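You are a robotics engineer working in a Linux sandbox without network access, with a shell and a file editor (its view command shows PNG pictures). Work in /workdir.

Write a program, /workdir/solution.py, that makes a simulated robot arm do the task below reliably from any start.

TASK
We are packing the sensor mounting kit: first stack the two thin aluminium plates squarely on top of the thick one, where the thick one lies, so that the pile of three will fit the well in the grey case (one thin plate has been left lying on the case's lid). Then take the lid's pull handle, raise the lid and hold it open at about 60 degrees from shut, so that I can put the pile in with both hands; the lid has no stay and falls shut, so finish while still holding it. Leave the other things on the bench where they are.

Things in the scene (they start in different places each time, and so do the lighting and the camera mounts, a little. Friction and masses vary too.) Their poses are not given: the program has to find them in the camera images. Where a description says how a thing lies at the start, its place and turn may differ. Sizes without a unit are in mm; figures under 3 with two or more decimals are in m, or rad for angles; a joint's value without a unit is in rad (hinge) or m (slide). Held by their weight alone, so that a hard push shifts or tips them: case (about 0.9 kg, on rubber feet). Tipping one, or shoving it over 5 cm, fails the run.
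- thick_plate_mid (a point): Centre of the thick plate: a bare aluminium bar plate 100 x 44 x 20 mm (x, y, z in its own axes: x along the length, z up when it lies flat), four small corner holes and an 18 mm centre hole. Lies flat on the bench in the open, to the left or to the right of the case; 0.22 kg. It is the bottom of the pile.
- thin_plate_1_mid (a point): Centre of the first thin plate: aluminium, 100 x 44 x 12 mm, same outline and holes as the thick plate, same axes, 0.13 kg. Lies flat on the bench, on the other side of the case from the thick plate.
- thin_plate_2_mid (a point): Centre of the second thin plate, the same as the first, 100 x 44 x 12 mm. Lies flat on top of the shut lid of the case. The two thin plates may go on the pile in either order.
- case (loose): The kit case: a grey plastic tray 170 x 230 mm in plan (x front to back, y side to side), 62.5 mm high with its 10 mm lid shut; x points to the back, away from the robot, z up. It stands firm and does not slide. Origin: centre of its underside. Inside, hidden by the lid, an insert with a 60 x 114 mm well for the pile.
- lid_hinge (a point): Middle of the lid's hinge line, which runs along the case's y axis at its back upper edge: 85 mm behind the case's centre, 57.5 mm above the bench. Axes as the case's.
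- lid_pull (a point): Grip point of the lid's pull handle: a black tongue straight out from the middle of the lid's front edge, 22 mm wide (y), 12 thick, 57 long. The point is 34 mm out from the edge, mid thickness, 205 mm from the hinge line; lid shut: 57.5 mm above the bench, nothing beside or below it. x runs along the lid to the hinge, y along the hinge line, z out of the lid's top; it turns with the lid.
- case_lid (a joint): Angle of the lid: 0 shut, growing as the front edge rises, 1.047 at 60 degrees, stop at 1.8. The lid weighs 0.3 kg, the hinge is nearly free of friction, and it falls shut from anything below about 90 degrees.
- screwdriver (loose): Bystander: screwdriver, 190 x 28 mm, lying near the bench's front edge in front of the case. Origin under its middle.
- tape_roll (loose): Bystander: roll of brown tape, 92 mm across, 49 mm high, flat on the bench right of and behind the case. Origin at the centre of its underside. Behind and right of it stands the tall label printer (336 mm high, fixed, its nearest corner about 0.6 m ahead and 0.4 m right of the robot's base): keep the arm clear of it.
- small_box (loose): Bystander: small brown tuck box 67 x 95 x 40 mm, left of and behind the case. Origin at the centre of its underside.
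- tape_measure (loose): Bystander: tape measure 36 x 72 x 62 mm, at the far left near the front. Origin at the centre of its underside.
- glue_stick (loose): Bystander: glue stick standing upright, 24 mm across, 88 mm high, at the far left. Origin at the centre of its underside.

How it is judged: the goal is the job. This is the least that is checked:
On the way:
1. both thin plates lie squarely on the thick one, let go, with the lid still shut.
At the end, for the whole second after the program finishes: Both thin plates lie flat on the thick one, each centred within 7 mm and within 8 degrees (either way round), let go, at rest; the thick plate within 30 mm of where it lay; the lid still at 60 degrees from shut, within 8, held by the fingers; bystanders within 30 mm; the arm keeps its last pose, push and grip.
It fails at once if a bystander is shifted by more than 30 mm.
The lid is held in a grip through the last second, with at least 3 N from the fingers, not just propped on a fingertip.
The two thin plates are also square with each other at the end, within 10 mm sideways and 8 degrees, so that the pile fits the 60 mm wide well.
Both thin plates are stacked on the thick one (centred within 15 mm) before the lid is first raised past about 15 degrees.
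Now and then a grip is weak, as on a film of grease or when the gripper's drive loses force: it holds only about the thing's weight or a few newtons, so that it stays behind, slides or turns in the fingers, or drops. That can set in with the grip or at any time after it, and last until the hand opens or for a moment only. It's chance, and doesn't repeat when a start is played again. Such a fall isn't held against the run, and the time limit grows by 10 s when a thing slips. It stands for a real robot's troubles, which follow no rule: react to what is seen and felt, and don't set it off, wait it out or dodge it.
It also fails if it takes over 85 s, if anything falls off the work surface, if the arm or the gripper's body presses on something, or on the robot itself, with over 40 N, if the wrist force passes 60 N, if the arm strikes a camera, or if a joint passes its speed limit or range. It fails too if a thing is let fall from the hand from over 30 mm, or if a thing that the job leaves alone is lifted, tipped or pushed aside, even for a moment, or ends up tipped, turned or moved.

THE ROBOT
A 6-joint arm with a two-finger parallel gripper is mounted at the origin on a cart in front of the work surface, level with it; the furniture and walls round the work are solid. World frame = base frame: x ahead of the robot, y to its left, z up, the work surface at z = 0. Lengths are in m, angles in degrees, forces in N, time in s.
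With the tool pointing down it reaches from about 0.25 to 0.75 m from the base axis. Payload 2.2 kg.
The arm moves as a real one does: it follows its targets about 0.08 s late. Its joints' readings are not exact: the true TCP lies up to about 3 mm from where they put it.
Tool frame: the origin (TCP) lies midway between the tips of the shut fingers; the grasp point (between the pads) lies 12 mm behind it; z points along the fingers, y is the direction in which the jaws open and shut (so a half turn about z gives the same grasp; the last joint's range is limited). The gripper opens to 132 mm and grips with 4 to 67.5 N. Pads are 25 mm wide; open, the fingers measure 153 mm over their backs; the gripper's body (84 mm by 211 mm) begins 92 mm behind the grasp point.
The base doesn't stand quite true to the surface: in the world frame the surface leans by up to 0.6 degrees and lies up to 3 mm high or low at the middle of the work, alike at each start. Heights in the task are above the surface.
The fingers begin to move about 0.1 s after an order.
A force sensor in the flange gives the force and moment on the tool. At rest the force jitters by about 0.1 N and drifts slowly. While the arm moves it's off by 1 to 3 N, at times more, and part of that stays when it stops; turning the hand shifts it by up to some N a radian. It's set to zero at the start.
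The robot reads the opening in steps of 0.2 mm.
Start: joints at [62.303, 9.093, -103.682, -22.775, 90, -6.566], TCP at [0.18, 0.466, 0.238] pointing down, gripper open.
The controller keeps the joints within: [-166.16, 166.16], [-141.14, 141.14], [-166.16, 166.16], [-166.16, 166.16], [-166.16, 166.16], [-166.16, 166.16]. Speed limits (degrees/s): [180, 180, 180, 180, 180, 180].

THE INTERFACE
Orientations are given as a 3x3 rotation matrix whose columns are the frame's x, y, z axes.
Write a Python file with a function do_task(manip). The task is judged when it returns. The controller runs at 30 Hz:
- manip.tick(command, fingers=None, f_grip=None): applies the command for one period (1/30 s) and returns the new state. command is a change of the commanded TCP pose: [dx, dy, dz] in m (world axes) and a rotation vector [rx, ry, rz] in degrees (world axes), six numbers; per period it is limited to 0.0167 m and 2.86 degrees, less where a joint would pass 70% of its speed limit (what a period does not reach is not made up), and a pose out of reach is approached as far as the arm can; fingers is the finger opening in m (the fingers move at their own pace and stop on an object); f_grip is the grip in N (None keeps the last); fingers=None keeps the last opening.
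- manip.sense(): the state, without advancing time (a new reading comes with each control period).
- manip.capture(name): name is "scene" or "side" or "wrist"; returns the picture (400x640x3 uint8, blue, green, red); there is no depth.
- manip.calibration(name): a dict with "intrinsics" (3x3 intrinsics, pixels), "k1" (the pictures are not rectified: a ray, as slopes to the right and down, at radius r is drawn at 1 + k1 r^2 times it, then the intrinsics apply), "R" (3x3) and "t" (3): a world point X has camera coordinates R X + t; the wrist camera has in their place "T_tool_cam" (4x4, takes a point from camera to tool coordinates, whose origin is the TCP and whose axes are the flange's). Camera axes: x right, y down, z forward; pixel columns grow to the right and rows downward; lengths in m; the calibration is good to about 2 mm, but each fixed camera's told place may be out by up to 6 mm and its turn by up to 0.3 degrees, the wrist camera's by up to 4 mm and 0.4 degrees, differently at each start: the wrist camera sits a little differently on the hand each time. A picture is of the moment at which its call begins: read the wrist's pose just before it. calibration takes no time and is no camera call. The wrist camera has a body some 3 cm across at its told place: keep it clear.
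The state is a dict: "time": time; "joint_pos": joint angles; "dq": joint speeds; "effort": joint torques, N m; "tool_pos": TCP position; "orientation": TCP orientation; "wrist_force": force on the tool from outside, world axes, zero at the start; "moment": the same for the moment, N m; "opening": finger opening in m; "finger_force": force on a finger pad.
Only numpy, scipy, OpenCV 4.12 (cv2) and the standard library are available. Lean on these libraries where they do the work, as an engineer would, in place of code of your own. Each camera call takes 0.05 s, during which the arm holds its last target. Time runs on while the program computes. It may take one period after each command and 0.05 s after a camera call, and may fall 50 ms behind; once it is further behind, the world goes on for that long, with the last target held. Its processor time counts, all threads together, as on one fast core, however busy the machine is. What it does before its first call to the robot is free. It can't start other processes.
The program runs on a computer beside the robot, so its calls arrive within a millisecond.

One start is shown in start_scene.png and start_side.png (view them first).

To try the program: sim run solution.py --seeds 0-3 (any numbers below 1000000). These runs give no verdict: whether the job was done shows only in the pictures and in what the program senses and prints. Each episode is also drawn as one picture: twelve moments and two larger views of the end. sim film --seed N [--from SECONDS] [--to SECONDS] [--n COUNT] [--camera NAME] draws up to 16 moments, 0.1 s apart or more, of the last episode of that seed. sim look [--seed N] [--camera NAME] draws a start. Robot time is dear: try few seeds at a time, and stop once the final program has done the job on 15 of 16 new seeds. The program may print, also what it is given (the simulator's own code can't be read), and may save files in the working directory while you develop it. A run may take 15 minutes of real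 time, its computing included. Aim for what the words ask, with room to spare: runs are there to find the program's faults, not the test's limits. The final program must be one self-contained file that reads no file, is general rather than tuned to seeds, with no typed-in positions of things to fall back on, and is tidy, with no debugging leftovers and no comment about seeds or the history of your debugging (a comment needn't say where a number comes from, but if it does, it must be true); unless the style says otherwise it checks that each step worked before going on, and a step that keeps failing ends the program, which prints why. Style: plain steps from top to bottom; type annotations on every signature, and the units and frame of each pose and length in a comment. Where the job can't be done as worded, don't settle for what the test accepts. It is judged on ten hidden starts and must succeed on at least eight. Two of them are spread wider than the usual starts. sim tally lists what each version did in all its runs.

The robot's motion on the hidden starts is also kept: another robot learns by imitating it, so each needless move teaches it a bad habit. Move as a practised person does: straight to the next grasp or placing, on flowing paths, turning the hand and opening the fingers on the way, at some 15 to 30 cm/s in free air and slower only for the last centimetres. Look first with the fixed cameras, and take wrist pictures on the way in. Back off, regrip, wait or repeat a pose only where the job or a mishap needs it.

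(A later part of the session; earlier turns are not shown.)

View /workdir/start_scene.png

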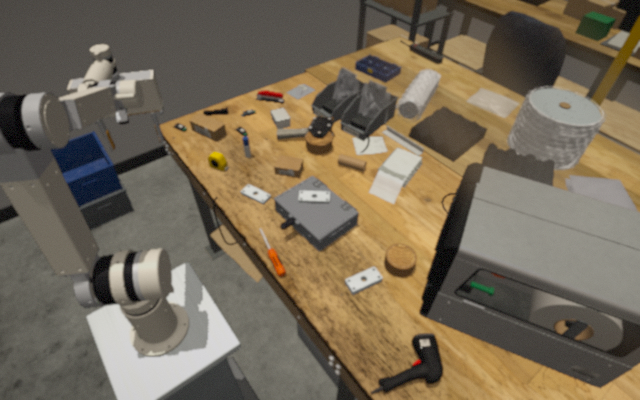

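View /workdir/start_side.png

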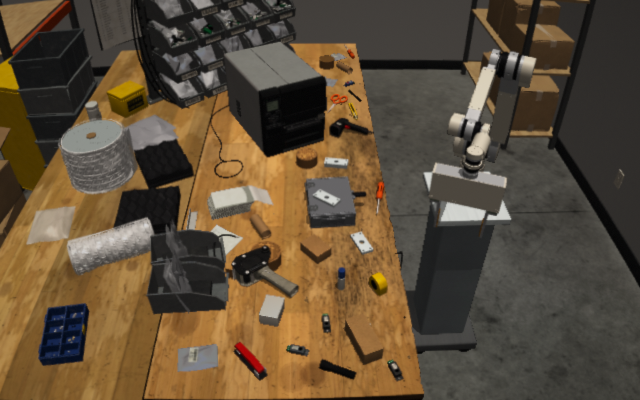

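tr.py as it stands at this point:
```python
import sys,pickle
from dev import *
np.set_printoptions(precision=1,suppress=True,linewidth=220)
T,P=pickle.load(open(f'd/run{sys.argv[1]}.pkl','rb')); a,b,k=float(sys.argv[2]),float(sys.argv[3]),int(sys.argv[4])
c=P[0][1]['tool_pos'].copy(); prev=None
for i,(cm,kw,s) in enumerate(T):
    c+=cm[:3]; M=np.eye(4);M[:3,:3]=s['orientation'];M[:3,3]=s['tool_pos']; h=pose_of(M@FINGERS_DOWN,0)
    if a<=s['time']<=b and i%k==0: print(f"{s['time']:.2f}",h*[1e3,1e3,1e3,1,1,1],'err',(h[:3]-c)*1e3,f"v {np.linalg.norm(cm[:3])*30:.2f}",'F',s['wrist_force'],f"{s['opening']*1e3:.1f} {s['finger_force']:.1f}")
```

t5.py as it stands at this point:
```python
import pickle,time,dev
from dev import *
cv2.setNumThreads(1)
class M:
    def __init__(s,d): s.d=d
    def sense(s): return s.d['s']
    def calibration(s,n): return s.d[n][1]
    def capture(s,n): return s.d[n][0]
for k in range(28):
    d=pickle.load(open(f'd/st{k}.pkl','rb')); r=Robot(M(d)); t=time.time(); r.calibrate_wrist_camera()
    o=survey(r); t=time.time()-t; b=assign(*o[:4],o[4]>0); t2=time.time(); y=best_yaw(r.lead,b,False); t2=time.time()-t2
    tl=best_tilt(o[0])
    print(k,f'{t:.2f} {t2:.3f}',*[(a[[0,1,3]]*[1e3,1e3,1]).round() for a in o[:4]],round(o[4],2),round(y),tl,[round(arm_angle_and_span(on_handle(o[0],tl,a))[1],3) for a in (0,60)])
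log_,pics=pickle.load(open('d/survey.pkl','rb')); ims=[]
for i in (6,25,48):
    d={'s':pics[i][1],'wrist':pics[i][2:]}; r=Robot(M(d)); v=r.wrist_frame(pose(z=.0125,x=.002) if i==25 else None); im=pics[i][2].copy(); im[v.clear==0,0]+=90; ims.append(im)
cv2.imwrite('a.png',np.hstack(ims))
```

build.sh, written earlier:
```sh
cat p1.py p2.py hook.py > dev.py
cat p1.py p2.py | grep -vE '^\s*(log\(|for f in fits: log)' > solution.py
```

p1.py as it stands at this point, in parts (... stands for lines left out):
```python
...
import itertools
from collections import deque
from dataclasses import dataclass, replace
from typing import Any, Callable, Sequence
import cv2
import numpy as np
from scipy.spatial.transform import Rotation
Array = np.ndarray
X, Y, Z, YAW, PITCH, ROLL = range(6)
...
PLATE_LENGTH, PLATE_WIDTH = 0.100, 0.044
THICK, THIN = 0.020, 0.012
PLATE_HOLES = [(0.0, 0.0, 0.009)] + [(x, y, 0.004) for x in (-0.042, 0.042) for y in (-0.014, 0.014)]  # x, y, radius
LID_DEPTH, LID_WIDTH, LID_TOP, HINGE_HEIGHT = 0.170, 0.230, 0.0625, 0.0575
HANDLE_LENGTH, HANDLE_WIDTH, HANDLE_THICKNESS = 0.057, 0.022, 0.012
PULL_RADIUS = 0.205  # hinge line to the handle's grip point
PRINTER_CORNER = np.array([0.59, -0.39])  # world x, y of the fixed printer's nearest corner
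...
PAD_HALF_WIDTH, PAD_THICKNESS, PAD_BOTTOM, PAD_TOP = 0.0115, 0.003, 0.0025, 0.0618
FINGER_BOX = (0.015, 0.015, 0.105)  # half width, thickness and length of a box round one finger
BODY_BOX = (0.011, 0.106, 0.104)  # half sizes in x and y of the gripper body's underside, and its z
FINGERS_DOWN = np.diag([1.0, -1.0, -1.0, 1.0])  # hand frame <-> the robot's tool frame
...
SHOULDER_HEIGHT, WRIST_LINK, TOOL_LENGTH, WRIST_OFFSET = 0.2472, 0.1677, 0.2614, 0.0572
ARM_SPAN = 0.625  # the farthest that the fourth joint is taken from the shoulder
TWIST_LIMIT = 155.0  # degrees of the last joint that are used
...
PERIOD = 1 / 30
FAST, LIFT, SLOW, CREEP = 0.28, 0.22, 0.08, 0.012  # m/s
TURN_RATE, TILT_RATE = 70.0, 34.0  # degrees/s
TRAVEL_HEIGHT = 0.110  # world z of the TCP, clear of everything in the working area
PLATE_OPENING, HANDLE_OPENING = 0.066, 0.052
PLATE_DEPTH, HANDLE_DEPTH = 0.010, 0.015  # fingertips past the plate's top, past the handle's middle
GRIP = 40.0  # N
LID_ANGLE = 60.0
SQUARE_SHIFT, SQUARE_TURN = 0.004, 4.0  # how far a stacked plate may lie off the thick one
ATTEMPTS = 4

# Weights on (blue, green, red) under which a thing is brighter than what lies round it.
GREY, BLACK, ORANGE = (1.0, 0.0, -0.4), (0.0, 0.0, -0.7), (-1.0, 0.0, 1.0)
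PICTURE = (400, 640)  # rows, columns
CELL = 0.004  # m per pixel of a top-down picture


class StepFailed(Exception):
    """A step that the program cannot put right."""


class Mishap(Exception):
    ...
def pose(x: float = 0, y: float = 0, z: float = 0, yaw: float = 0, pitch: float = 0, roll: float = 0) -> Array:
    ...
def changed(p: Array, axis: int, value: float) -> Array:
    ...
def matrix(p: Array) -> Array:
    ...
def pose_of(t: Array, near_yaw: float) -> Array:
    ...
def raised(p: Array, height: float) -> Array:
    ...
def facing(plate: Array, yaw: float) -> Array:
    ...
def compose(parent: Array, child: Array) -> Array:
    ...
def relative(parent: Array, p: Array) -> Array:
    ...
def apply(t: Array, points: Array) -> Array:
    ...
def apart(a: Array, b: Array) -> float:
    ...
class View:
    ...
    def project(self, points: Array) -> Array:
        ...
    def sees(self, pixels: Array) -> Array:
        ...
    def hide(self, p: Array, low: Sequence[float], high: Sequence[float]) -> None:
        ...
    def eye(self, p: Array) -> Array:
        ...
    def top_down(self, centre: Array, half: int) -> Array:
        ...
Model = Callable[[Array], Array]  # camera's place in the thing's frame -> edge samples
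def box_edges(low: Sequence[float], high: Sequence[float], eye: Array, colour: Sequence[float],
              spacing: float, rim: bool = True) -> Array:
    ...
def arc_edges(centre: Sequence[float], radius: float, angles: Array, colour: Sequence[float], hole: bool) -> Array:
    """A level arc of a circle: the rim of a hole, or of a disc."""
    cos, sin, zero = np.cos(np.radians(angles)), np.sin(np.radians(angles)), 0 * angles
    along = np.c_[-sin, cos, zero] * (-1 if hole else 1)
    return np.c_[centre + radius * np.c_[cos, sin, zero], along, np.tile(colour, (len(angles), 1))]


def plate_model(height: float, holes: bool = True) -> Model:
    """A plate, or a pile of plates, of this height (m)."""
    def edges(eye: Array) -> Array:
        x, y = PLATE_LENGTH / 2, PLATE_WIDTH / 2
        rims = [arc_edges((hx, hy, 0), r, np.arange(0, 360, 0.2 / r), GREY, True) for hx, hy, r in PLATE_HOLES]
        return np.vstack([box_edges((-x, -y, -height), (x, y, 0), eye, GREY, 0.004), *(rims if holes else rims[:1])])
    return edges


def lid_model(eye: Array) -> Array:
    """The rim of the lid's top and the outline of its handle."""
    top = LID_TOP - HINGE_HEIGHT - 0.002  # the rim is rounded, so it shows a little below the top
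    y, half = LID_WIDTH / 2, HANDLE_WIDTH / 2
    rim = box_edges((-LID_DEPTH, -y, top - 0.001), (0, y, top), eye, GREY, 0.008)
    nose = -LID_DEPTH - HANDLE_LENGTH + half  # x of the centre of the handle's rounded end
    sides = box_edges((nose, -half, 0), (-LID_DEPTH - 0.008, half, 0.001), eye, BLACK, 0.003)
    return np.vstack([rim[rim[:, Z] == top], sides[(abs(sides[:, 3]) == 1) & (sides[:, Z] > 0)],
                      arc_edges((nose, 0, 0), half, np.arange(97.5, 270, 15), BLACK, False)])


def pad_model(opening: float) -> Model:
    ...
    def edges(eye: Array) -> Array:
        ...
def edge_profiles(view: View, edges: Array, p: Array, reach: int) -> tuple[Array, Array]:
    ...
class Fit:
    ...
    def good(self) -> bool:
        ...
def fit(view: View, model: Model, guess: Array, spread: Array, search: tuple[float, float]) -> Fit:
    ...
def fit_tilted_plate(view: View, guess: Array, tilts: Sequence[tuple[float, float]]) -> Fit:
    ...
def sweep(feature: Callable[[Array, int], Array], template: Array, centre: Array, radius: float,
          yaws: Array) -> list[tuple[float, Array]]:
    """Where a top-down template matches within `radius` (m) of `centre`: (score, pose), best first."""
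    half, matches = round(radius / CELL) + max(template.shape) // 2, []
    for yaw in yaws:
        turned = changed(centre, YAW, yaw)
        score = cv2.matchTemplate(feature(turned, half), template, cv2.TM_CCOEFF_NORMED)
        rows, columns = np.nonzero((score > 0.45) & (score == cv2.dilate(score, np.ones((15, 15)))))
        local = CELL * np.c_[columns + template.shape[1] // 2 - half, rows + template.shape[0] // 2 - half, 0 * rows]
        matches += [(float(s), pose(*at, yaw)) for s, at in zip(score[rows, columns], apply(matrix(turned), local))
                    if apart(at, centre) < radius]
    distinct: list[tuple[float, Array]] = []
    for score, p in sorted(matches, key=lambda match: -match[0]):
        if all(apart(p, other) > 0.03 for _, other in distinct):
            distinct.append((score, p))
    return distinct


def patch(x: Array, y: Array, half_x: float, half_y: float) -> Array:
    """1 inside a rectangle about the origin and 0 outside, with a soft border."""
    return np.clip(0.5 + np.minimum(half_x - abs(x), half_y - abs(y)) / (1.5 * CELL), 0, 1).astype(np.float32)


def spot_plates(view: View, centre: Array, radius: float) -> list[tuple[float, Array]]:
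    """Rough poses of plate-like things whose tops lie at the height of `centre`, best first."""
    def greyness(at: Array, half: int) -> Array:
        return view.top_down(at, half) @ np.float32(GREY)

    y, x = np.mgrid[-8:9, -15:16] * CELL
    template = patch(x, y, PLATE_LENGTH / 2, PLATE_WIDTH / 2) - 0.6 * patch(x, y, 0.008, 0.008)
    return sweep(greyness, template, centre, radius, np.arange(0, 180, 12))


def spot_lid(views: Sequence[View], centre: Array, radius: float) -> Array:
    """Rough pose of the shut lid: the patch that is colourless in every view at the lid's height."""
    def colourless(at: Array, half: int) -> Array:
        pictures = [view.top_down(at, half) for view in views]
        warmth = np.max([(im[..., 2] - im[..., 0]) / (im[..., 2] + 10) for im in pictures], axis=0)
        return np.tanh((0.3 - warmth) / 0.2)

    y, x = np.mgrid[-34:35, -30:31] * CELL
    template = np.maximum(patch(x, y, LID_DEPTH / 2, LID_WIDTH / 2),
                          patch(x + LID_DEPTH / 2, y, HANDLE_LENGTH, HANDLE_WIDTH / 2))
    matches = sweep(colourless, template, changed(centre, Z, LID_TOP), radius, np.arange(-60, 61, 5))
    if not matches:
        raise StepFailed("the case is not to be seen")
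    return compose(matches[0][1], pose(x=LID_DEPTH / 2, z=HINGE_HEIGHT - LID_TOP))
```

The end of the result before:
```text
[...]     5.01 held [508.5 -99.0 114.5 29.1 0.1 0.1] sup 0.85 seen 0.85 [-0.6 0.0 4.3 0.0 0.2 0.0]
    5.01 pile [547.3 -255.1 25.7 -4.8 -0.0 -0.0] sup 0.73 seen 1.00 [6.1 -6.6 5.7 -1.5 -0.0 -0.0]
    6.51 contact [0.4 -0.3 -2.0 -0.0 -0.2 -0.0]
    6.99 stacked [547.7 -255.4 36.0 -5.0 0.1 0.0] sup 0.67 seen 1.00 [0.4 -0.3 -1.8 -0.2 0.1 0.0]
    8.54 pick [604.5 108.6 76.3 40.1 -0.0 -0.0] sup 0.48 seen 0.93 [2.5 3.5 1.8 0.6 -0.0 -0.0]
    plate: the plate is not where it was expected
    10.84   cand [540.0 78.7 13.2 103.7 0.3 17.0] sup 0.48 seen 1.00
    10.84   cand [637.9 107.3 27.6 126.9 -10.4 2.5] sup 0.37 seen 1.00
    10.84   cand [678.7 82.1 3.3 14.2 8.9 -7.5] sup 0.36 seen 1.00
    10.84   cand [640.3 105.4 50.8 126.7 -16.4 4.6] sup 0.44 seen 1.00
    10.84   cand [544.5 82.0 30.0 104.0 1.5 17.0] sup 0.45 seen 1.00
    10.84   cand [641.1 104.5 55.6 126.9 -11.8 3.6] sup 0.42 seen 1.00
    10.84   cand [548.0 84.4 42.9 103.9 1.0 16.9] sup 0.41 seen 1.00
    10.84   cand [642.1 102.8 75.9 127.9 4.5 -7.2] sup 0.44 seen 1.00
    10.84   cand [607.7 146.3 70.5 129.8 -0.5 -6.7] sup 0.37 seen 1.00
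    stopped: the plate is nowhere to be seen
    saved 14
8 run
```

```bash
cd /workdir; cat > sh.py <<'E'
import sys,pickle,cv2,numpy as np
ims=[]
for a in sys.argv[1:]:
    r,i=map(int,a.split(':')); P=pickle.load(open(f'd/run{r}.pkl','rb'))[1]
    ims.append(cv2.putText(P[i][2].copy(),f"{a} t={P[i][1]['time']:.2f}",(5,20),0,.7,(0,0,255),2))
ims+=[ims[0]*0]*(-len(ims)%3)
cv2.imwrite('a.png',np.vstack([np.hstack(ims[i:i+3]) for i in range(0,len(ims),3)]))
E
python3 sh.py 9:3 9:4 9:5 9:7 14:3 14:4 14:6 14:7 14:8 10:4 10:5 9:8; python3 tr.py 9 2.2 4.4 3
```

View /workdir/a.png

```text
2.20 [532.4 362.6 130.5 -40.   -0.2   0.5] err [-17.1   8.6   9.7] v 0.24 F [-0.9  1.6 -1.3] 66.0 0.0
2.35 [556.  354.9 122.3 -47.2  -0.2   0.4] err [-13.2   6.4   8.3] v 0.20 F [-1.4  1.7 -0.2] 66.0 0.0
2.45 [573.1 351.  116.9 -52.   -0.2   0.5] err [-8.7  4.9 11.8] v 0.14 F [0.2 1.2 1.4] 66.0 0.0
2.55 [583.7 348.5 106.4 -54.5  -0.1   0.3] err [-2.7  2.2 16.3] v 0.17 F [0.2 1.5 1.7] 66.0 0.0
2.65 [588.2 349.1  90.8 -55.   -0.1   0.4] err [ 1.   2.3 21.2] v 0.21 F [0.4 2.  0.8] 66.0 0.0
2.75 [590.8 350.5  72.3 -55.   -0.2   0.7] err [ 3.7  3.7 23.5] v 0.20 F [-0.7  2.6  0.8] 66.0 0.0
2.85 [590.  350.   51.  -55.   -0.1   0.5] err [ 2.8  3.2 18.8] v 0.15 F [-0.6  1.7  0.4] 66.0 0.0
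2.95 [589.5 349.8  34.6 -55.   -0.1   0.4] err [ 2.4  3.  13.5] v 0.09 F [-0.7  1.9  0.4] 66.0 0.0
3.05 [589.1 349.6  23.6 -55.   -0.1   0.3] err [1.9 2.8 9.2] v 0.06 F [-0.5  2.1  0.2] 66.0 0.0
3.15 [588.2 349.   16.2 -55.   -0.1   0.2] err [1.  2.2 5.2] v 0.02 F [-0.8  2.4 -0. ] 66.0 0.0
3.25 [587.6 348.7  12.8 -55.1  -0.1   0.1] err [0.4 1.9 2.5] v 0.00 F [-0.9  1.9 -0.4] 66.0 0.0
3.35 [587.7 348.2  12.1 -55.1  -0.1   0.1] err [0.5 1.4 1.8] v 0.00 F [-1.   2.1 -0. ] 48.5 0.0
3.45 [587.9 347.7  12.  -55.1  -0.1   0.1] err [0.7 0.9 1.7] v 0.00 F [-0.5  2.3  0.4] 21.4 0.0
3.55 [587.8 347.3  11.8 -55.2  -0.1   0.1] err [0.6 0.5 1.5] v 0.00 F [-0.9  2.2  0.7] 3.0 0.0
3.65 [587.8 347.2  11.7 -55.2  -0.1   0. ] err [0.6 0.4 1.5] v 0.00 F [-0.5  2.2  0.7] 0.5 0.1
3.75 [587.8 347.2  11.7 -55.2  -0.1   0. ] err [0.6 0.4 1.5] v 0.00 F [-0.3  2.5  0.4] 0.5 0.2
3.85 [587.8 347.2  11.7 -55.2  -0.1   0. ] err [0.6 0.4 1.4] v 0.00 F [-0.   2.4  1. ] 0.5 0.3
3.95 [587.8 347.2  11.7 -55.2  -0.1   0. ] err [0.6 0.4 1.5] v 0.00 F [-0.4  2.5  1.1] 0.5 0.4
4.05 [587.8 347.2  11.7 -55.2  -0.1   0.1] err [0.6 0.4 1.4] v 0.00 F [-1.4  2.1  3.5] 0.5 1.6
4.15 [588.  347.3  11.7 -55.2  -0.1   0.1] err [0.8 0.5 1.4] v 0.00 F [-1.3  1.7  4.3] 18.0 2.1
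4.25 [588.1 347.4  11.7 -55.2  -0.1   0.1] err [0.9 0.6 1.4] v 0.00 F [-1.2  2.   4.6] 44.9 2.1
4.35 [588.1 347.4  11.7 -55.2  -0.1   0.1] err [0.9 0.6 1.4] v 0.00 F [-1.4  1.8  4.6] 63.0 2.2
```

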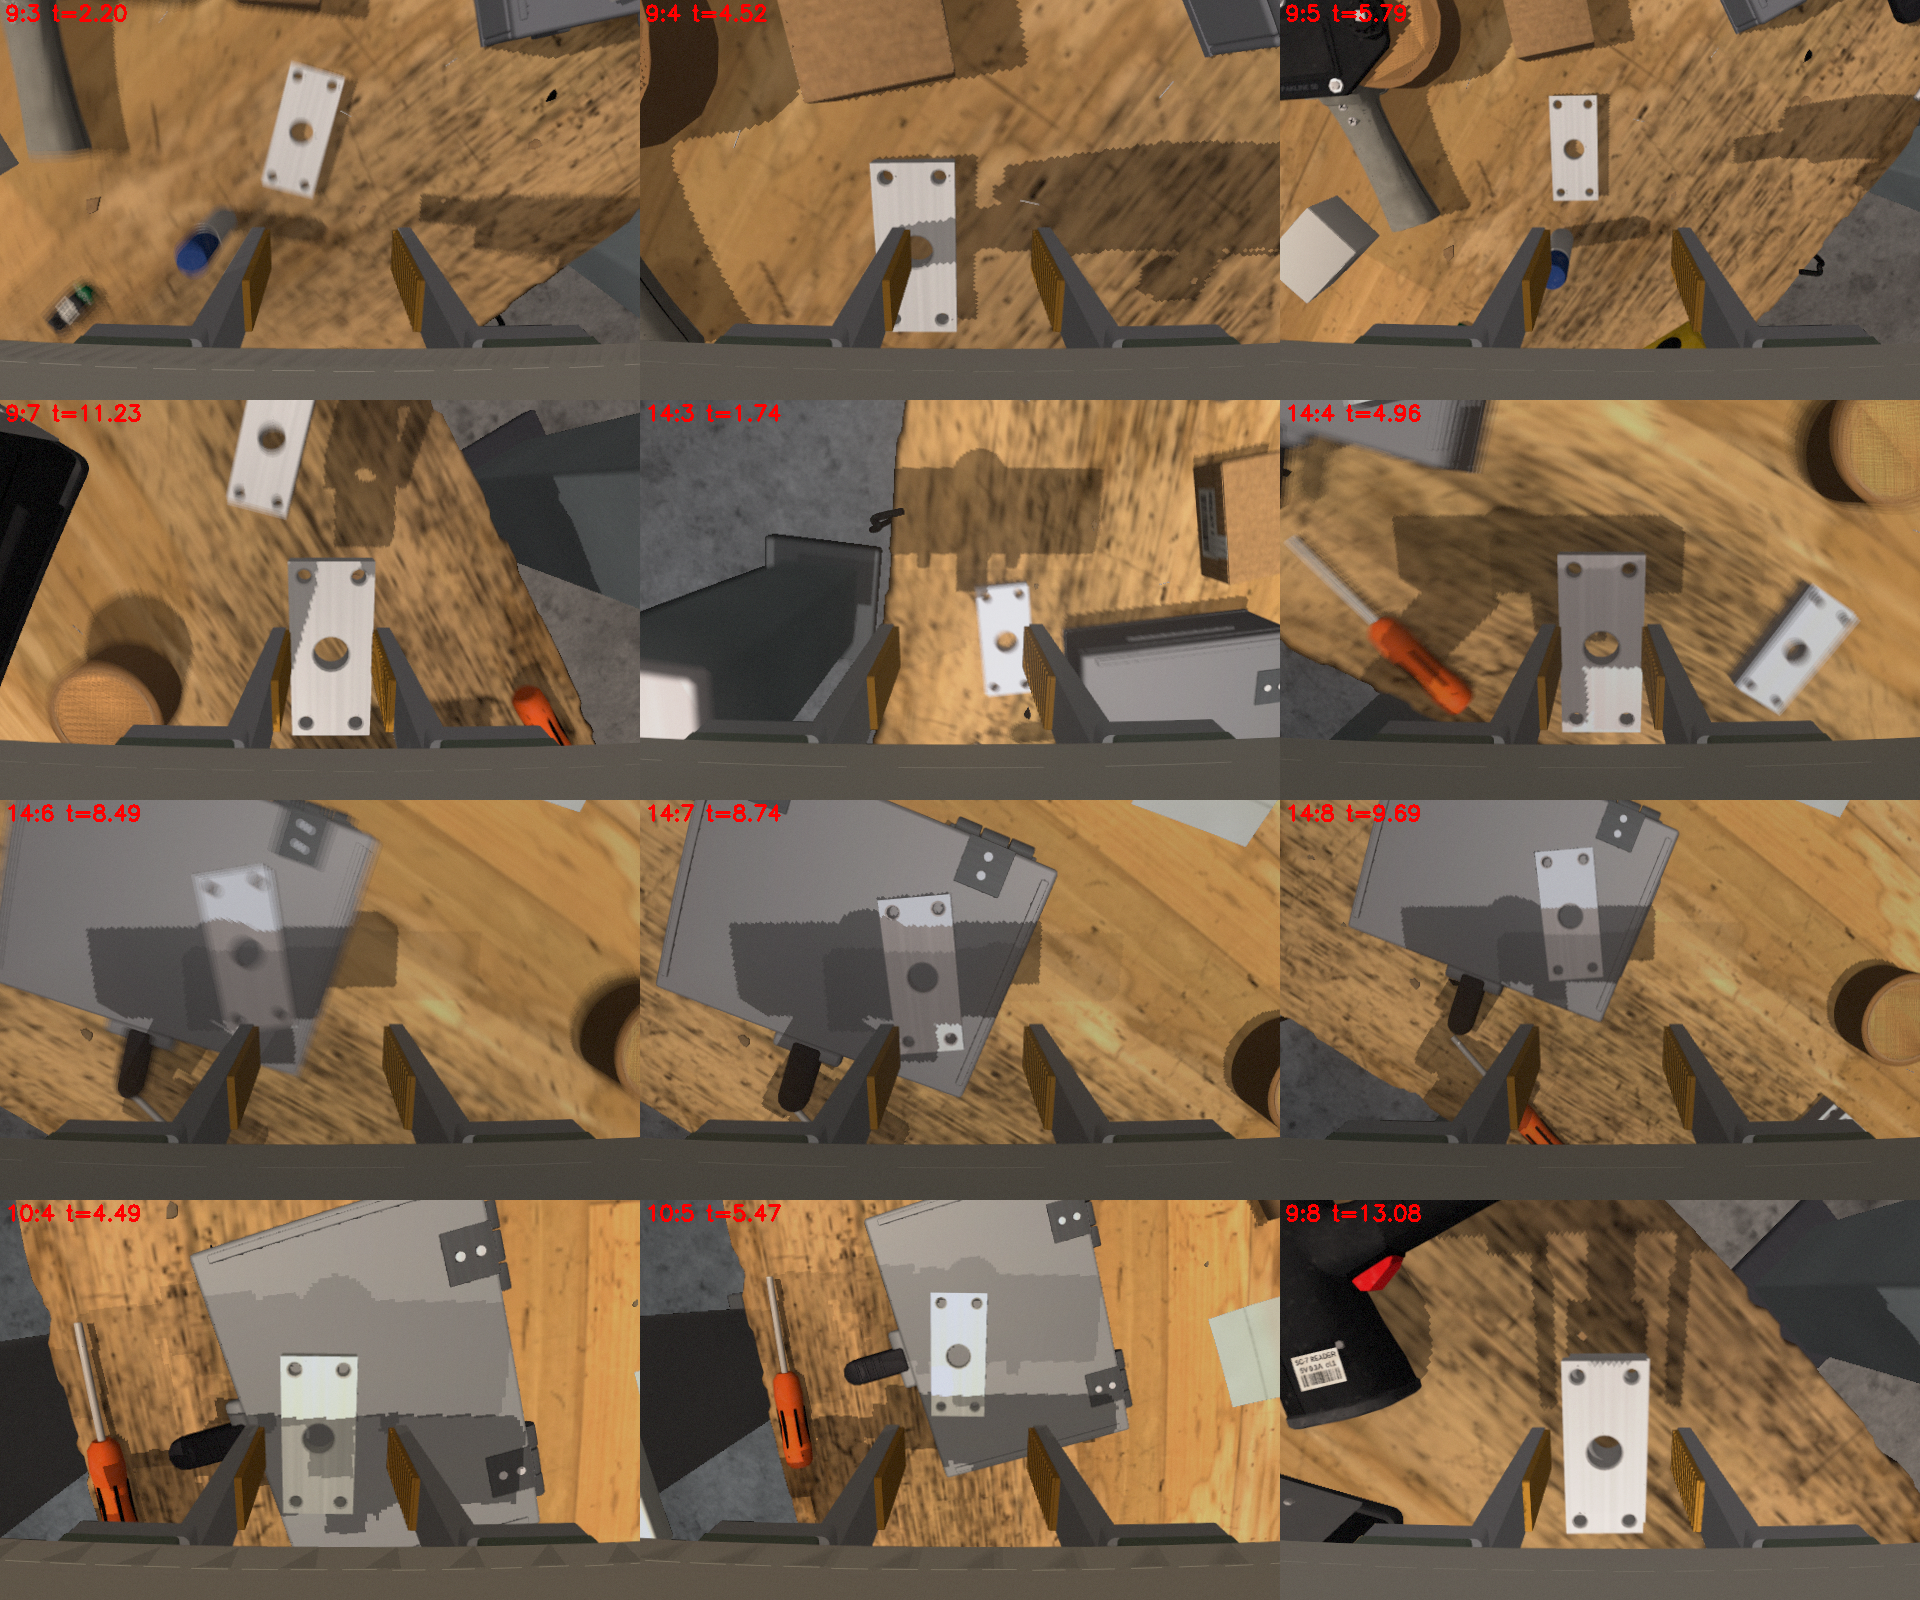

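```bash
cd /workdir; cat > rp.py <<'E'
import pickle,sys,time,dev
from dev import *
from dev import _f
cv2.setNumThreads(1)
class M:
    def __init__(s,P): s.P=P; s.i=0
    def sense(s): return s.P[s.i][1]
    def calibration(s,n): return s.P[s.i][3]
    def capture(s,n): return s.P[s.i][2]
def load(r):
    T,P=pickle.load(open(f'd/run{r}.pkl','rb')); m=M(P); R=Robot(m); R.calibrate_wrist_camera()
    def get(i):
        m.i=i; return R.wrist_view(),R.hand
    return get,P,T
def vel(P,T,i):
    t=P[i][1]['time']; k=min(range(len(T)),key=lambda k:abs(T[k][2]['time']-t)); return (T[k][2]['tool_pos']-T[k-1][2]['tool_pos'])*30
E
cat > t7.py <<'E'
from rp import *
import dev
for G in ((1,0,-.4),(1,0,-.2),(1,0,0)):
  dev.GREY=G; print(G)
  for r,ids,g,h in ((14,(6,7,8,9),pose(.6045,.1086,.076,40),THIN),(14,(3,),pose(.4416,.2437,.012,103.7),THIN),(14,(4,),pose(.547,-.255,.023,-4.8),THICK),(9,(3,),pose(.587,.347,.012,125),THIN),(9,(7,),pose(.453,-.332,.023,45),THICK),(9,(9,),pose(.5385,.0812,.076,81),THIN),(10,(3,4,5),pose(.541,.048,.076,83.5),THIN)):
    get,P,T=load(r)
    for i in ids:
        v,H=get(i); print(r,i,vel(P,T,i).round(2),_f(fit(v,plate_model(h),g,changed(NEAR,Z,.0001),(.02,8))),'|',_f(fit(v,plate_model(h),g,NEAR,(.02,8))))
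E
OMP_NUM_THREADS=1 python3 t7.py
```

```text
(1, 0, -0.4)
Traceback (most recent call last):
  File "/workdir/t7.py", line 8, in <module>
    v,H=get(i); print(r,i,vel(P,T,i).round(2),_f(fit(v,plate_model(h),g,changed(NEAR,Z,.0001),(.02,8))),'|',_f(fit(v,plate_model(h),g,NEAR,(.02,8))))
                                              ^^
NameError: name '_f' is not defined
```

```bash
cd /workdir; sed -i 's/^from dev import _f/ff=dev._f/' rp.py; sed -i 's/_f(/ff(/g' t7.py; OMP_NUM_THREADS=1 python3 t7.py
```

```text
(1, 0, -0.4)
14 6 [0.04 0.28 0.01] [604.5 108.6 76.0 40.2 -0.0 -0.0] sup 0.47 seen 0.93 | [604.9 108.6 77.8 40.4 -0.0 -0.0] sup 0.43 seen 0.93
14 7 [-0.   -0.   -0.01] [604.1 106.4 76.0 39.9 0.0 0.1] sup 0.87 seen 0.95 | [604.0 106.4 75.8 39.9 0.1 0.1] sup 0.87 seen 0.95
14 8 [-0.03 -0.02  0.05] [603.8 106.4 76.0 39.9 0.0 0.0] sup 0.89 seen 1.00 | [603.8 106.4 76.3 39.9 0.0 0.0] sup 0.90 seen 1.00
14 9 [-0.06 -0.05  0.01] [603.3 106.1 76.0 40.1 0.0 -0.0] sup 0.82 seen 0.68 | [603.4 106.0 77.4 40.1 0.0 0.0] sup 0.86 seen 0.68
14 3 [ 0.18 -0.18 -0.12] [442.4 241.2 12.0 103.4 0.0 -0.0] sup 0.64 seen 0.86 | [441.6 243.5 16.4 103.7 0.1 -0.0] sup 0.62 seen 0.85
14 4 [ 0.06 -0.27  0.  ] [547.2 -254.8 23.0 -4.2 0.1 -0.0] sup 0.76 seen 1.00 | [547.6 -253.1 25.4 -3.9 0.0 0.0] sup 0.73 seen 1.00
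9 3 [ 0.23 -0.07 -0.07] [588.1 346.4 12.0 124.3 0.0 -0.0] sup 0.62 seen 1.00 | [587.3 346.7 20.4 124.8 -0.1 0.0] sup 0.74 seen 1.00
9 7 [-0.06 -0.27  0.  ] [453.3 -332.3 23.0 44.5 -0.0 -0.2] sup 0.58 seen 0.70 | [452.8 -331.9 25.9 44.5 -0.0 -0.2] sup 0.54 seen 0.69
9 9 [0.06 0.27 0.01] [538.5 81.5 76.0 81.2 0.0 -0.0] sup 0.81 seen 0.77 | [538.5 81.1 77.1 81.2 0.0 0.0] sup 0.81 seen 0.75
10 3 [ 0.18 -0.21 -0.06] [550.1 46.1 76.0 83.6 0.1 -0.1] sup 0.79 seen 0.79 | [550.0 46.4 77.0 83.7 0.1 -0.1] sup 0.80 seen 0.79
10 4 [ 0. -0.  0.] [541.0 48.1 76.0 83.7 0.1 -0.0] sup 0.78 seen 1.00 | [541.0 48.3 76.8 83.7 0.0 -0.0] sup 0.78 seen 1.00
10 5 [-0.   -0.03  0.06] [540.9 47.8 76.0 83.6 0.1 0.0] sup 0.86 seen 1.00 | [541.0 47.9 77.6 83.6 -0.0 -0.0] sup 0.89 seen 1.00
(1, 0, -0.2)
14 6 [0.04 0.28 0.01] [604.4 108.7 76.0 40.1 -0.0 -0.0] sup 0.65 seen 0.93 | [604.7 108.6 77.7 40.2 -0.0 -0.0] sup 0.60 seen 0.93
14 7 [-0.   -0.   -0.01] [604.1 106.3 76.0 39.9 0.1 0.1] sup 0.88 seen 0.95 | [604.0 106.3 75.8 39.9 0.1 0.1] sup 0.88 seen 0.95
14 8 [-0.03 -0.02  0.05] [603.8 106.4 76.0 39.9 0.0 0.0] sup 0.89 seen 1.00 | [603.8 106.4 76.3 39.9 0.0 0.0] sup 0.89 seen 1.00
14 9 [-0.06 -0.05  0.01] [603.3 106.1 76.0 40.1 0.0 -0.0] sup 0.83 seen 0.68 | [603.3 106.0 77.2 40.1 0.0 0.0] sup 0.86 seen 0.68
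14 3 [ 0.18 -0.18 -0.12] [442.4 241.3 12.0 103.5 0.0 0.0] sup 0.65 seen 0.85 | [441.7 243.4 16.3 103.6 0.1 -0.0] sup 0.64 seen 0.85
14 4 [ 0.06 -0.27  0.  ] [547.2 -254.7 23.0 -4.2 0.1 -0.0] sup 0.67 seen 1.00 | [547.6 -253.3 25.2 -4.0 0.0 0.0] sup 0.68 seen 1.00
9 3 [ 0.23 -0.07 -0.07] [588.1 346.5 12.0 124.3 0.0 -0.0] sup 0.63 seen 1.00 | [587.3 346.7 20.4 124.8 -0.1 0.0] sup 0.74 seen 1.00
9 7 [-0.06 -0.27  0.  ] [453.3 -332.3 23.0 44.5 -0.0 -0.2] sup 0.57 seen 0.70 | [453.0 -332.0 24.8 44.5 -0.0 -0.3] sup 0.49 seen 0.69
9 9 [0.06 0.27 0.01] [538.6 81.5 76.0 81.2 0.0 0.0] sup 0.78 seen 0.77 | [538.5 81.1 77.1 81.2 0.0 0.0] sup 0.82 seen 0.75
10 3 [ 0.18 -0.21 -0.06] [550.1 46.1 76.0 83.6 0.1 -0.1] sup 0.78 seen 0.79 | [550.0 46.4 76.8 83.6 0.1 -0.2] sup 0.80 seen 0.79
10 4 [ 0. -0.  0.] [541.0 48.1 76.0 83.7 0.2 -0.0] sup 0.78 seen 1.00 | [541.1 48.3 76.9 83.7 0.0 -0.0] sup 0.78 seen 1.00
10 5 [-0.   -0.03  0.06] [540.9 47.7 76.0 83.6 0.1 0.0] sup 0.89 seen 1.00 | [541.0 47.9 77.5 83.6 0.0 -0.0] sup 0.89 seen 1.00
(1, 0, 0)
14 6 [0.04 0.28 0.01] [604.4 108.7 76.0 40.0 -0.0 -0.0] sup 0.70 seen 0.93 | [604.7 108.6 77.8 40.1 -0.0 -0.0] sup 0.67 seen 0.93
14 7 [-0.   -0.   -0.01] [604.1 106.3 76.0 39.9 0.1 0.1] sup 0.88 seen 0.95 | [604.0 106.3 75.8 39.9 0.1 0.1] sup 0.88 seen 0.95
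14 8 [-0.03 -0.02  0.05] [603.8 106.4 76.0 39.9 0.0 0.0] sup 0.89 seen 1.00 | [603.8 106.3 76.4 39.9 0.0 0.0] sup 0.89 seen 1.00
14 9 [-0.06 -0.05  0.01] [603.3 106.1 76.0 40.1 0.0 -0.0] sup 0.83 seen 0.68 | [603.3 106.1 77.0 40.1 0.0 0.0] sup 0.86 seen 0.68
14 3 [ 0.18 -0.18 -0.12] [442.4 241.3 12.0 103.4 0.1 0.0] sup 0.65 seen 0.85 | [441.7 243.3 16.1 103.6 0.1 -0.0] sup 0.67 seen 0.85
14 4 [ 0.06 -0.27  0.  ] [547.2 -254.7 23.0 -4.2 0.1 -0.0] sup 0.68 seen 1.00 | [547.5 -253.4 25.0 -4.1 0.0 0.0] sup 0.67 seen 1.00
9 3 [ 0.23 -0.07 -0.07] [588.1 346.5 12.0 124.3 -0.0 -0.0] sup 0.64 seen 1.00 | [587.3 346.7 20.1 124.8 -0.1 0.0] sup 0.75 seen 1.00
9 7 [-0.06 -0.27  0.  ] [453.4 -332.2 23.0 44.5 -0.0 -0.3] sup 0.57 seen 0.70 | [452.9 -332.4 23.9 44.6 -0.0 -0.3] sup 0.53 seen 0.69
9 9 [0.06 0.27 0.01] [538.6 81.5 76.0 81.2 0.0 0.0] sup 0.80 seen 0.77 | [538.5 81.2 77.0 81.2 0.0 0.0] sup 0.81 seen 0.75
10 3 [ 0.18 -0.21 -0.06] [550.1 46.1 76.0 83.6 0.1 -0.2] sup 0.80 seen 0.80 | [550.0 46.3 76.7 83.6 0.1 -0.2] sup 0.79 seen 0.79
10 4 [ 0. -0.  0.] [541.0 48.1 76.0 83.7 0.2 0.0] sup 0.79 seen 1.00 | [541.1 48.4 76.9 83.6 0.0 -0.0] sup 0.80 seen 1.00
10 5 [-0.   -0.03  0.06] [540.9 47.7 76.0 83.6 0.1 0.0] sup 0.89 seen 1.00 | [541.0 47.9 77.4 83.6 0.0 -0.0] sup 0.90 seen 1.00
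```

```bash
cd /workdir; python3 - <<'E'
s=open('p1.py').read()
s=s.replace("GREY, BLACK, ORANGE = (1.0, 0.0, -0.4)","GREY, BLACK, ORANGE = (1.0, 0.0, -0.2)")
a=s.index("def spot_plates"); b=s.index("def spot_lid")
s=s[:a]+'''def slopes(picture: Array) -> Array:
    """A picture's gradient along its columns and its rows, as two channels."""
    return np.dstack([cv2.Sobel(picture, cv2.CV_32F, *order, scale=1 / 8) for order in ((1, 0), (0, 1))])


def spot_plates(view: View, centre: Array, radius: float) -> list[tuple[float, Array]]:
    """Rough poses of plate-like things whose tops lie at the height of `centre`, best first."""
    def edges(at: Array, half: int) -> Array:
        """Strong edges are capped, so that those of shadows don't outweigh the plate's."""
        gradient = slopes(view.top_down(at, half) @ np.float32(GREY))
        return gradient / np.sqrt((gradient ** 2).sum(2, keepdims=True) + SOFT ** 2)

    y, x = np.mgrid[-8:9, -15:16] * CELL
    template = patch(x, y, PLATE_LENGTH / 2, PLATE_WIDTH / 2) - 0.6 * patch(x, y, 0.008, 0.008)
    return sweep(edges, slopes(template), centre, radius, np.arange(0, 180, 10))


'''+s[b:]
s=s.replace("score > 0.45","score > 0.3").replace("CELL = 0.004","SOFT = 8\nCELL = 0.004")
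open('p1.py','w').write(s)
E
sh build.sh; cat > t8.py <<'E'
from rp import *
import dev,os
cases=[]
for r in range(15):
    get,P,T=load(r); m=M(P)
    class F(M):
        def calibration(s,n): return P[{'wrist':0,'scene':1,'side':2}[n]][3]
        def capture(s,n): return P[{'wrist':0,'scene':1,'side':2}[n]][2]
    o=survey(Robot(F(P))); b=assign(*o[:4],o[4]>0)
    for i in range(3,len(P)):
        v,H=get(i)
        if P[i][1]['opening']<.06: continue
        for g in b.loose+[raised(b.thick,.012),raised(b.thick,.024)]:
            if apart(g,H)>.15: continue
            f=fit(v,plate_model(THIN),g,changed(NEAR,Z,.001),(.02,8))
            if f.support>.6 and f.seen>.65: cases.append((r,i,v,H,f.pose))
print(len(cases))
for S in (4,8,16):
    dev.SOFT=S; rk=[]; sc=[]; t=time.time()
    for r,i,v,H,p in cases:
        ms=spot_plates(v,changed(level(H),Z,p[2]),.18)
        k=[j for j,(s,q) in enumerate(ms) if apart(q,p)<.009 and abs(facing(q,p[3])-p)[3]<10]
        rk.append(k[0] if k else 9); sc.append(ms[k[0]][0] if k else 0)
    print(S,np.bincount(rk),np.sort(sc)[:8].round(2),np.median(sc),(time.time()-t)/len(cases),[(c[0],c[1]) for c,k in zip(cases,rk) if k>1])
E
OMP_NUM_THREADS=1 python3 t8.py; OMP_NUM_THREADS=1 python3 t5.py | cut -c1-100
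```

```text
74
4 [57  8  5  1  0  0  0  0  1  1  0  0  0  0  0  0  0  0  0  0  0  0  0  0
  0  0  1] [0.   0.31 0.45 0.45 0.45 0.46 0.47 0.48] 0.5980515480041504 0.15573186487764926 [(0, 4), (5, 4), (5, 6), (6, 3), (7, 6), (7, 8), (10, 3), (11, 6), (12, 5)]
8 [58  7  5  0  0  0  1  0  1  1  0  0  0  0  0  0  0  0  0  0  0  0  0  0
  1] [0.   0.32 0.46 0.47 0.47 0.48 0.49 0.49] 0.6349250674247742 0.14811452659400734 [(0, 4), (1, 7), (4, 3), (5, 4), (5, 6), (6, 3), (10, 3), (11, 6), (12, 5)]
16 [58  8  3  1  0  0  0  0  0  2  1  0  0  0  0  0  0  0  0  0  0  0  0  1] [0.   0.33 0.44 0.46 0.49 0.5  0.51 0.52] 0.6651791930198669 0.17061680394249992 [(0, 4), (1, 7), (5, 4), (6, 3), (7, 6), (10, 3), (11, 6), (12, 5)]
0 3.60 0.007 [682.  41. -16.] [397. 265.  47.] [603.  77.  63.] [ 436. -167.   37.] 1.04 63 -30 [0.2
1 2.86 0.003 [677. -36. -18.] [535. 344. 152.] [563.  39.  64.] [ 499. -269.  149.] -0.83 -28 -29 [0
2 2.29 0.005 [704. -47.  14.] [408. 334. 168.] [607.   8.   7.] [ 453. -329.   70.] 0.5 7 -34 [0.248
3 2.23 0.005 [699.  57.  -7.] [401. 249. 174.] [597.  92. 164.] [ 496. -307.   -3.] 1.32 -16 -34 [0.
4 3.34 0.021 [640.  43. -19.] [401. 242. 143.] [571.  54.  98.] [ 499. -262.   14.] 0.87 98 -21 [0.2
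5 2.60 0.005 [682. -26.  -3.] [536. 280. 127.] [610.  19. 152.] [ 557. -214.   37.] 0.8 -28 -30 [0.2
6 2.75 0.008 [688.  -2.   9.] [428. 267.  40.] [616. -64.  52.] [ 475. -284.   -1.] -0.88 40 -31 [0.
7 3.15 0.003 [656.  33. -24.] [479. 373.  18.] [581. 111. 151.] [ 493. -292.  131.] -1.06 18 -24 [0.
8 3.63 0.020 [647.  11. -26.] [584. 344. 124.] [540.  74.  81.] [ 453. -333.   44.] -1.16 -56 -21 [0
9 3.65 0.010 [652.  95.  21.] [470. 335.  43.] [596.  48. 152.] [ 426. -226.   46.] -0.96 43 -25 [0.
10 3.50 0.004 [641.  47.  13.] [464. 429.  59.] [597.  73. 101.] [ 529. -219.  129.] 1.04 101 -22 [0
11 3.21 0.013 [664.  68.  10.] [392. 270.  96.] [548.  35.  83.] [ 399. -305.   58.] 0.34 83 -27 [0.
12 2.62 0.006 [661. 105.   3.] [532. 350.   8.] [566. 148. 132.] [ 481. -328.  167.] -0.65 8 -28 [0.
13 3.76 0.019 [656.  60.   3.] [484. 325. 120.] [562.  38.  29.] [ 596. -178.   11.] -0.96 120 -26 [
14 3.93 0.004 [672.   9.  11.] [527. 290.  28.] [589.  18.  48.] [ 508. -241.  163.] -1.06 28 -28 [0
15 3.52 0.013 [678. 185.  13.] [437. 244. 103.] [602. 105.  39.] [ 541. -249.   -3.] -0.9 103 -34 [0
16 2.55 0.014 [678.  39.  16.] [389. 385. 138.] [578.   9.  60.] [ 442. -316.   28.] -1.19 138 -29 [
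17 2.76 0.010 [689. 112.  24.] [481. 297. 130.] [597.  68.  22.] [ 393. -241.   65.] -0.61 130 -33 [
18 3.25 0.004 [662.  81.  -3.] [562. 404.  12.] [577.  49.  36.] [ 424. -344.  119.] -0.69 12 -27 [0
19 3.04 0.021 [667. -86. -38.] [514. 314. 166.] [627. -29. 103.] [ 480. -364.   29.] -0.89 -14 -26 [
20 2.78 0.003 [685. -54.  -9.] [444. 228.   7.] [602. -36. 105.] [ 466. -274.   79.] 0.75 105 -31 [0
21 3.03 0.017 [639.  11. -28.] [551. 413. 114.] [521.  66.  57.] [ 513. -304.  108.] 0.78 57 -19 [0.
22 3.03 0.010 [700.  11.   5.] [581. 333.  -1.] [615.  24.  20.] [ 412. -355.   38.] -0.77 -1 -34 [0
23 2.64 0.011 [654.  67. -17.] [505. 372.  69.] [581.  58.  29.] [ 439. -317.   -3.] -0.85 69 -24 [0
24 2.61 0.007 [715. -51.   8.] [588. 226. 122.] [ 625. -121.   24.] [ 481. -353.  126.] 0.32 24 -36 
25 2.80 0.016 [638. -59.  11.] [501. 438.  89.] [575. -79.  51.] [ 530. -313.   67.] 0.75 51 -21 [0.
26 2.76 0.008 [673.  49.  26.] [461. 391.  36.] [558. -14. 119.] [ 403. -246.   71.] -0.71 36 -27 [0
27 3.19 0.007 [679. 130.  19.] [424. 272. 161.] [606.  74.   6.] [ 471. -160.    7.] -0.53 -19 -32 [
```

```bash
cd /workdir; python3 - <<'E'
s=open('p1.py').read()
s=s.replace("SOFT = 8\n","")
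s=s.replace('''GREY, BLACK, ORANGE = (1.0, 0.0, -0.2)''','''GREY = (1.0, 0.0, -0.4)  # against wood
BRIGHT = (1.0, 0.0, -0.2)  # against wood or the lid
BLACK, ORANGE = ''').replace("BLACK, ORANGE = , ","BLACK, ORANGE = ")
a=s.index("def plate_model"); b=s.index("def lid_model")
s=s[:a]+'''def plate_model(height: float, distant: bool = False) -> Model:
    """A plate, or a pile of plates, of this height (m). From a distance the corner holes don't show."""
    colour, holes = (GREY, PLATE_HOLES[:1]) if distant else (BRIGHT, PLATE_HOLES)

    def edges(eye: Array) -> Array:
        x, y = PLATE_LENGTH / 2, PLATE_WIDTH / 2
        rims = [arc_edges((hx, hy, 0), r, np.arange(0, 360, 0.2 / r), colour, True) for hx, hy, r in holes]
        return np.vstack([box_edges((-x, -y, -height), (x, y, 0), eye, colour, 0.004), *rims])
    return edges


'''+s[b:]
a=s.index("def sweep"); b=s.index("def patch")
s=s[:a]+'''def sweep(match: Callable[[Array, int], Array], centre: Array, radius: float, yaws: Array) -> list[tuple[float, Array]]:
    """The best few distinct places within `radius` (m) of `centre`, as (score, pose). `match` scores
    each cell of the top-down picture about a pose that is a given number of cells each way."""
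    half, peaks = round(radius / CELL), []
    inside = np.hypot(*np.mgrid[-half:half + 1, -half:half + 1]) < half
    for yaw in yaws:
        turned = changed(centre, YAW, yaw)
        score = match(turned, half)
        rows, columns = np.nonzero(inside & (score > 0.3) & (score == cv2.dilate(score, np.ones((15, 15)))))
        places = apply(matrix(turned), CELL * np.c_[columns - half, rows - half, 0 * rows])
        peaks.append(np.c_[score[rows, columns], places, np.full(len(rows), yaw)])
    left, best = np.vstack(peaks), []  # rows of score, x, y, z, yaw
    while len(left) and len(best) < 10:
        score, *place = left[left[:, 0].argmax()]
        best.append((score, pose(*place)))
        left = left[np.linalg.norm(left[:, 1:3] - place[:2], axis=1) > 0.025]
    return best


'''+s[b:]
a=s.index("def slopes"); b=s.index("    if not matches:\n        raise StepFailed(\"the case")
s=s[:a]+'''def plate_template() -> Array:
    """A plate from above, on a square of 31 cells."""
    y, x = np.mgrid[-15:16, -15:16] * CELL
    return patch(x, y, PLATE_LENGTH / 2, PLATE_WIDTH / 2) - 0.6 * patch(x, y, 0.008, 0.008)


def spot_plates(view: View, centre: Array, radius: float) -> list[tuple[float, Array]]:
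    """Rough poses of bright plate-like patches at the height of `centre`, best first."""
    template = plate_template()[7:-7]

    def match(at: Array, half: int) -> Array:
        picture = view.top_down(at, half + 15)[7:-7] @ np.float32(GREY)
        return cv2.matchTemplate(picture, template, cv2.TM_CCOEFF_NORMED)

    return sweep(match, centre, radius, np.arange(0, 180, 12))


def spot_plate_outlines(view: View, centre: Array, radius: float) -> list[tuple[float, Array]]:
    """The same by their edges, for a view full of the arm's shadows: a strong edge counts no more than a fair one."""
    def gradient(picture: Array) -> Array:
        return np.dstack([cv2.Sobel(picture, cv2.CV_32F, *order, scale=1 / 8) for order in ((1, 0), (0, 1))])

    template = gradient(plate_template())
    template /= np.linalg.norm(template, axis=2).sum()

    def match(at: Array, half: int) -> Array:
        slope = gradient(view.top_down(at, half + 15) @ np.float32(BRIGHT))
        return cv2.matchTemplate(slope / np.sqrt((slope ** 2).sum(2, keepdims=True) + SOFT ** 2), template, cv2.TM_CCORR)

    return sweep(match, centre, radius, np.arange(0, 180, 9))


def spot_lid(views: Sequence[View], centre: Array, radius: float) -> Array:
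    """Rough pose of the shut lid: the patch that is colourless in every view at the lid's height."""
    y, x = np.mgrid[-34:35, -34:35] * CELL
    template = np.maximum(patch(x, y, LID_DEPTH / 2, LID_WIDTH / 2),
                          patch(x + LID_DEPTH / 2, y, HANDLE_LENGTH, HANDLE_WIDTH / 2))[:, 4:-4]

    def match(at: Array, half: int) -> Array:
        pictures = [view.top_down(at, half + 34)[:, 4:-4] for view in views]
        warmth = np.max([(im[..., 2] - im[..., 0]) / (im[..., 2] + 10) for im in pictures], axis=0)
        return cv2.matchTemplate(np.tanh((0.3 - warmth) / 0.2), template, cv2.TM_CCOEFF_NORMED)

    matches = sweep(match, changed(centre, Z, LID_TOP), radius, np.arange(-60, 61, 5))
'''+s[b:]
open('p1.py','w').write(s)
E
sed -i 's/holes=False/distant=True/' p2.py; sh build.sh; sed -i 's/ms=spot_plates/ms=spot_plate_outlines/; s/(4,8,16)/(2,4,8,16)/' t8.py;  OMP_NUM_THREADS=1 python3 t8.py; OMP_NUM_THREADS=1 python3 t5.py | cut -c1-100
```

```text
74
2 [71  1  0  0  0  0  0  0  0  2] [0.   0.   0.54 0.56 0.56 0.57 0.57 0.58] 0.7342996299266815 0.21479609205916123 [(10, 3), (14, 9)]
4 [71  1  0  0  0  0  0  0  1  1] [0.   0.39 0.52 0.55 0.55 0.56 0.56 0.56] 0.7196715474128723 0.20077389961964376 [(10, 3), (14, 9)]
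8 [71  1  0  0  0  0  0  1  0  1] [0.   0.37 0.5  0.51 0.51 0.53 0.54 0.54] 0.6854210495948792 0.21589198627987424 [(10, 3), (14, 9)]
16 [70  2  0  0  0  0  1  0  0  1] [0.   0.33 0.42 0.43 0.43 0.43 0.43 0.43] 0.6065914630889893 0.19573625680562612 [(10, 3), (14, 9)]
0 0.64 0.014 [682.  41. -17.] [396. 265.  47.] [603.  77.  63.] [ 436. -168.   37.] 0.95 63 -30 [0.2
1 0.70 0.004 [677. -36. -18.] [534. 344. 153.] [564.  42.  64.] [ 498. -269.  148.] -1.11 -27 -29 [0
2 0.57 0.016 [704. -48.  14.] [408. 334. 168.] [607.   6.   9.] [ 452. -329.   70.] 0.48 9 -34 [0.24
3 0.54 0.009 [699.  57.  -7.] [401. 249.  -5.] [597.  93. 165.] [ 496. -307.   -3.] 1.2 -15 -34 [0.2
4 0.61 0.028 [640.  43. -19.] [401. 242. 143.] [571.  54.  98.] [ 499. -262.   15.] 1.08 98 -21 [0.2
5 0.41 0.008 [683. -26.  -3.] [536. 280. 127.] [610.  19. 153.] [ 557. -215.   36.] 0.64 -27 -30 [0.
6 0.54 0.012 [688.  -2.   9.] [428. 267.  40.] [616. -65.  52.] [ 475. -284.   -1.] -1.07 40 -31 [0.
7 0.44 0.003 [656.  33. -24.] [479. 373.  18.] [581. 111. 152.] [ 494. -293.  132.] -1.25 18 -24 [0.
8 0.44 0.022 [647.  11. -26.] [584. 344. 124.] [540.  74.  81.] [ 453. -333.   45.] -1.11 -56 -21 [0
9 0.47 0.008 [652.  95.  21.] [470. 335.  44.] [596.  48. 153.] [ 426. -225.   46.] -0.89 44 -25 [0.
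10 0.55 0.003 [641.  47.  13.] [464. 429.  59.] [597.  73. 100.] [ 529. -217.  130.] 1.08 100 -22 [0
11 0.48 0.016 [665.  68.  10.] [393. 270.  96.] [548.  35.  83.] [ 399. -306.   58.] 0.5 83 -27 [0.2
12 0.46 0.009 [662. 104.   3.] [532. 350.   8.] [566. 148. 132.] [ 481. -327.  167.] -0.95 8 -28 [0.
13 0.42 0.018 [656.  60.   3.] [484. 324. 120.] [562.  38.  28.] [ 596. -178.   11.] -1.04 120 -26 [
14 0.38 0.003 [673.   9.  11.] [527. 290.  27.] [589.  18.  48.] [ 508. -242.  163.] -1.21 27 -28 [0
15 0.47 0.026 [678. 185.  13.] [437. 245. 103.] [602. 105.  39.] [ 541. -249.   -3.] -1.08 103 -34 [
16 0.40 0.021 [678.  39.  16.] [389. 386. 137.] [578.   9.  60.] [ 442. -315.   27.] -1.29 137 -29 [
17 0.41 0.008 [689. 112.  24.] [481. 298. 131.] [596.  68.  23.] [ 393. -242.   65.] -0.85 131 -33 [
18 0.73 0.005 [663.  81.  -3.] [562. 404.  12.] [577.  49.  36.] [ 424. -344.  119.] -1.0 12 -27 [0.
19 0.58 0.020 [667. -87. -38.] [514. 314. 166.] [627. -29. 104.] [ 481. -364.   28.] -1.11 -14 -26 [
20 0.43 0.006 [685. -53.  -9.] [444. 228.   7.] [602. -36. 104.] [ 466. -274.   79.] 0.59 104 -31 [0
21 0.47 0.026 [639.  12. -28.] [550. 413. 114.] [521.  66.  57.] [ 513. -304.  108.] 0.64 57 -19 [0.
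22 0.50 0.012 [700.  10.   5.] [580. 333.  -1.] [615.  24.  21.] [ 412. -355.   38.] -0.94 -1 -34 [0
23 0.88 0.026 [654.  67. -17.] [505. 372.  69.] [581.  58.  29.] [ 439. -317.   -3.] -0.93 69 -24 [0
24 0.56 0.013 [715. -51.   8.] [589. 227. 121.] [ 625. -121.   25.] [ 481. -352.  127.] 0.58 25 -36 
25 0.53 0.037 [638. -60.  11.] [501. 438.  89.] [575. -79.  51.] [ 530. -312.   67.] 0.72 51 -21 [0.
26 0.46 0.012 [674.  49.  26.] [461. 391.  35.] [557. -14. 119.] [ 402. -246.   71.] -0.87 35 -27 [0
27 0.41 0.009 [679. 130.  19.] [425. 272. 160.] [606.  74.   4.] [ 472. -160.    7.] -0.89 -20 -32 [
```

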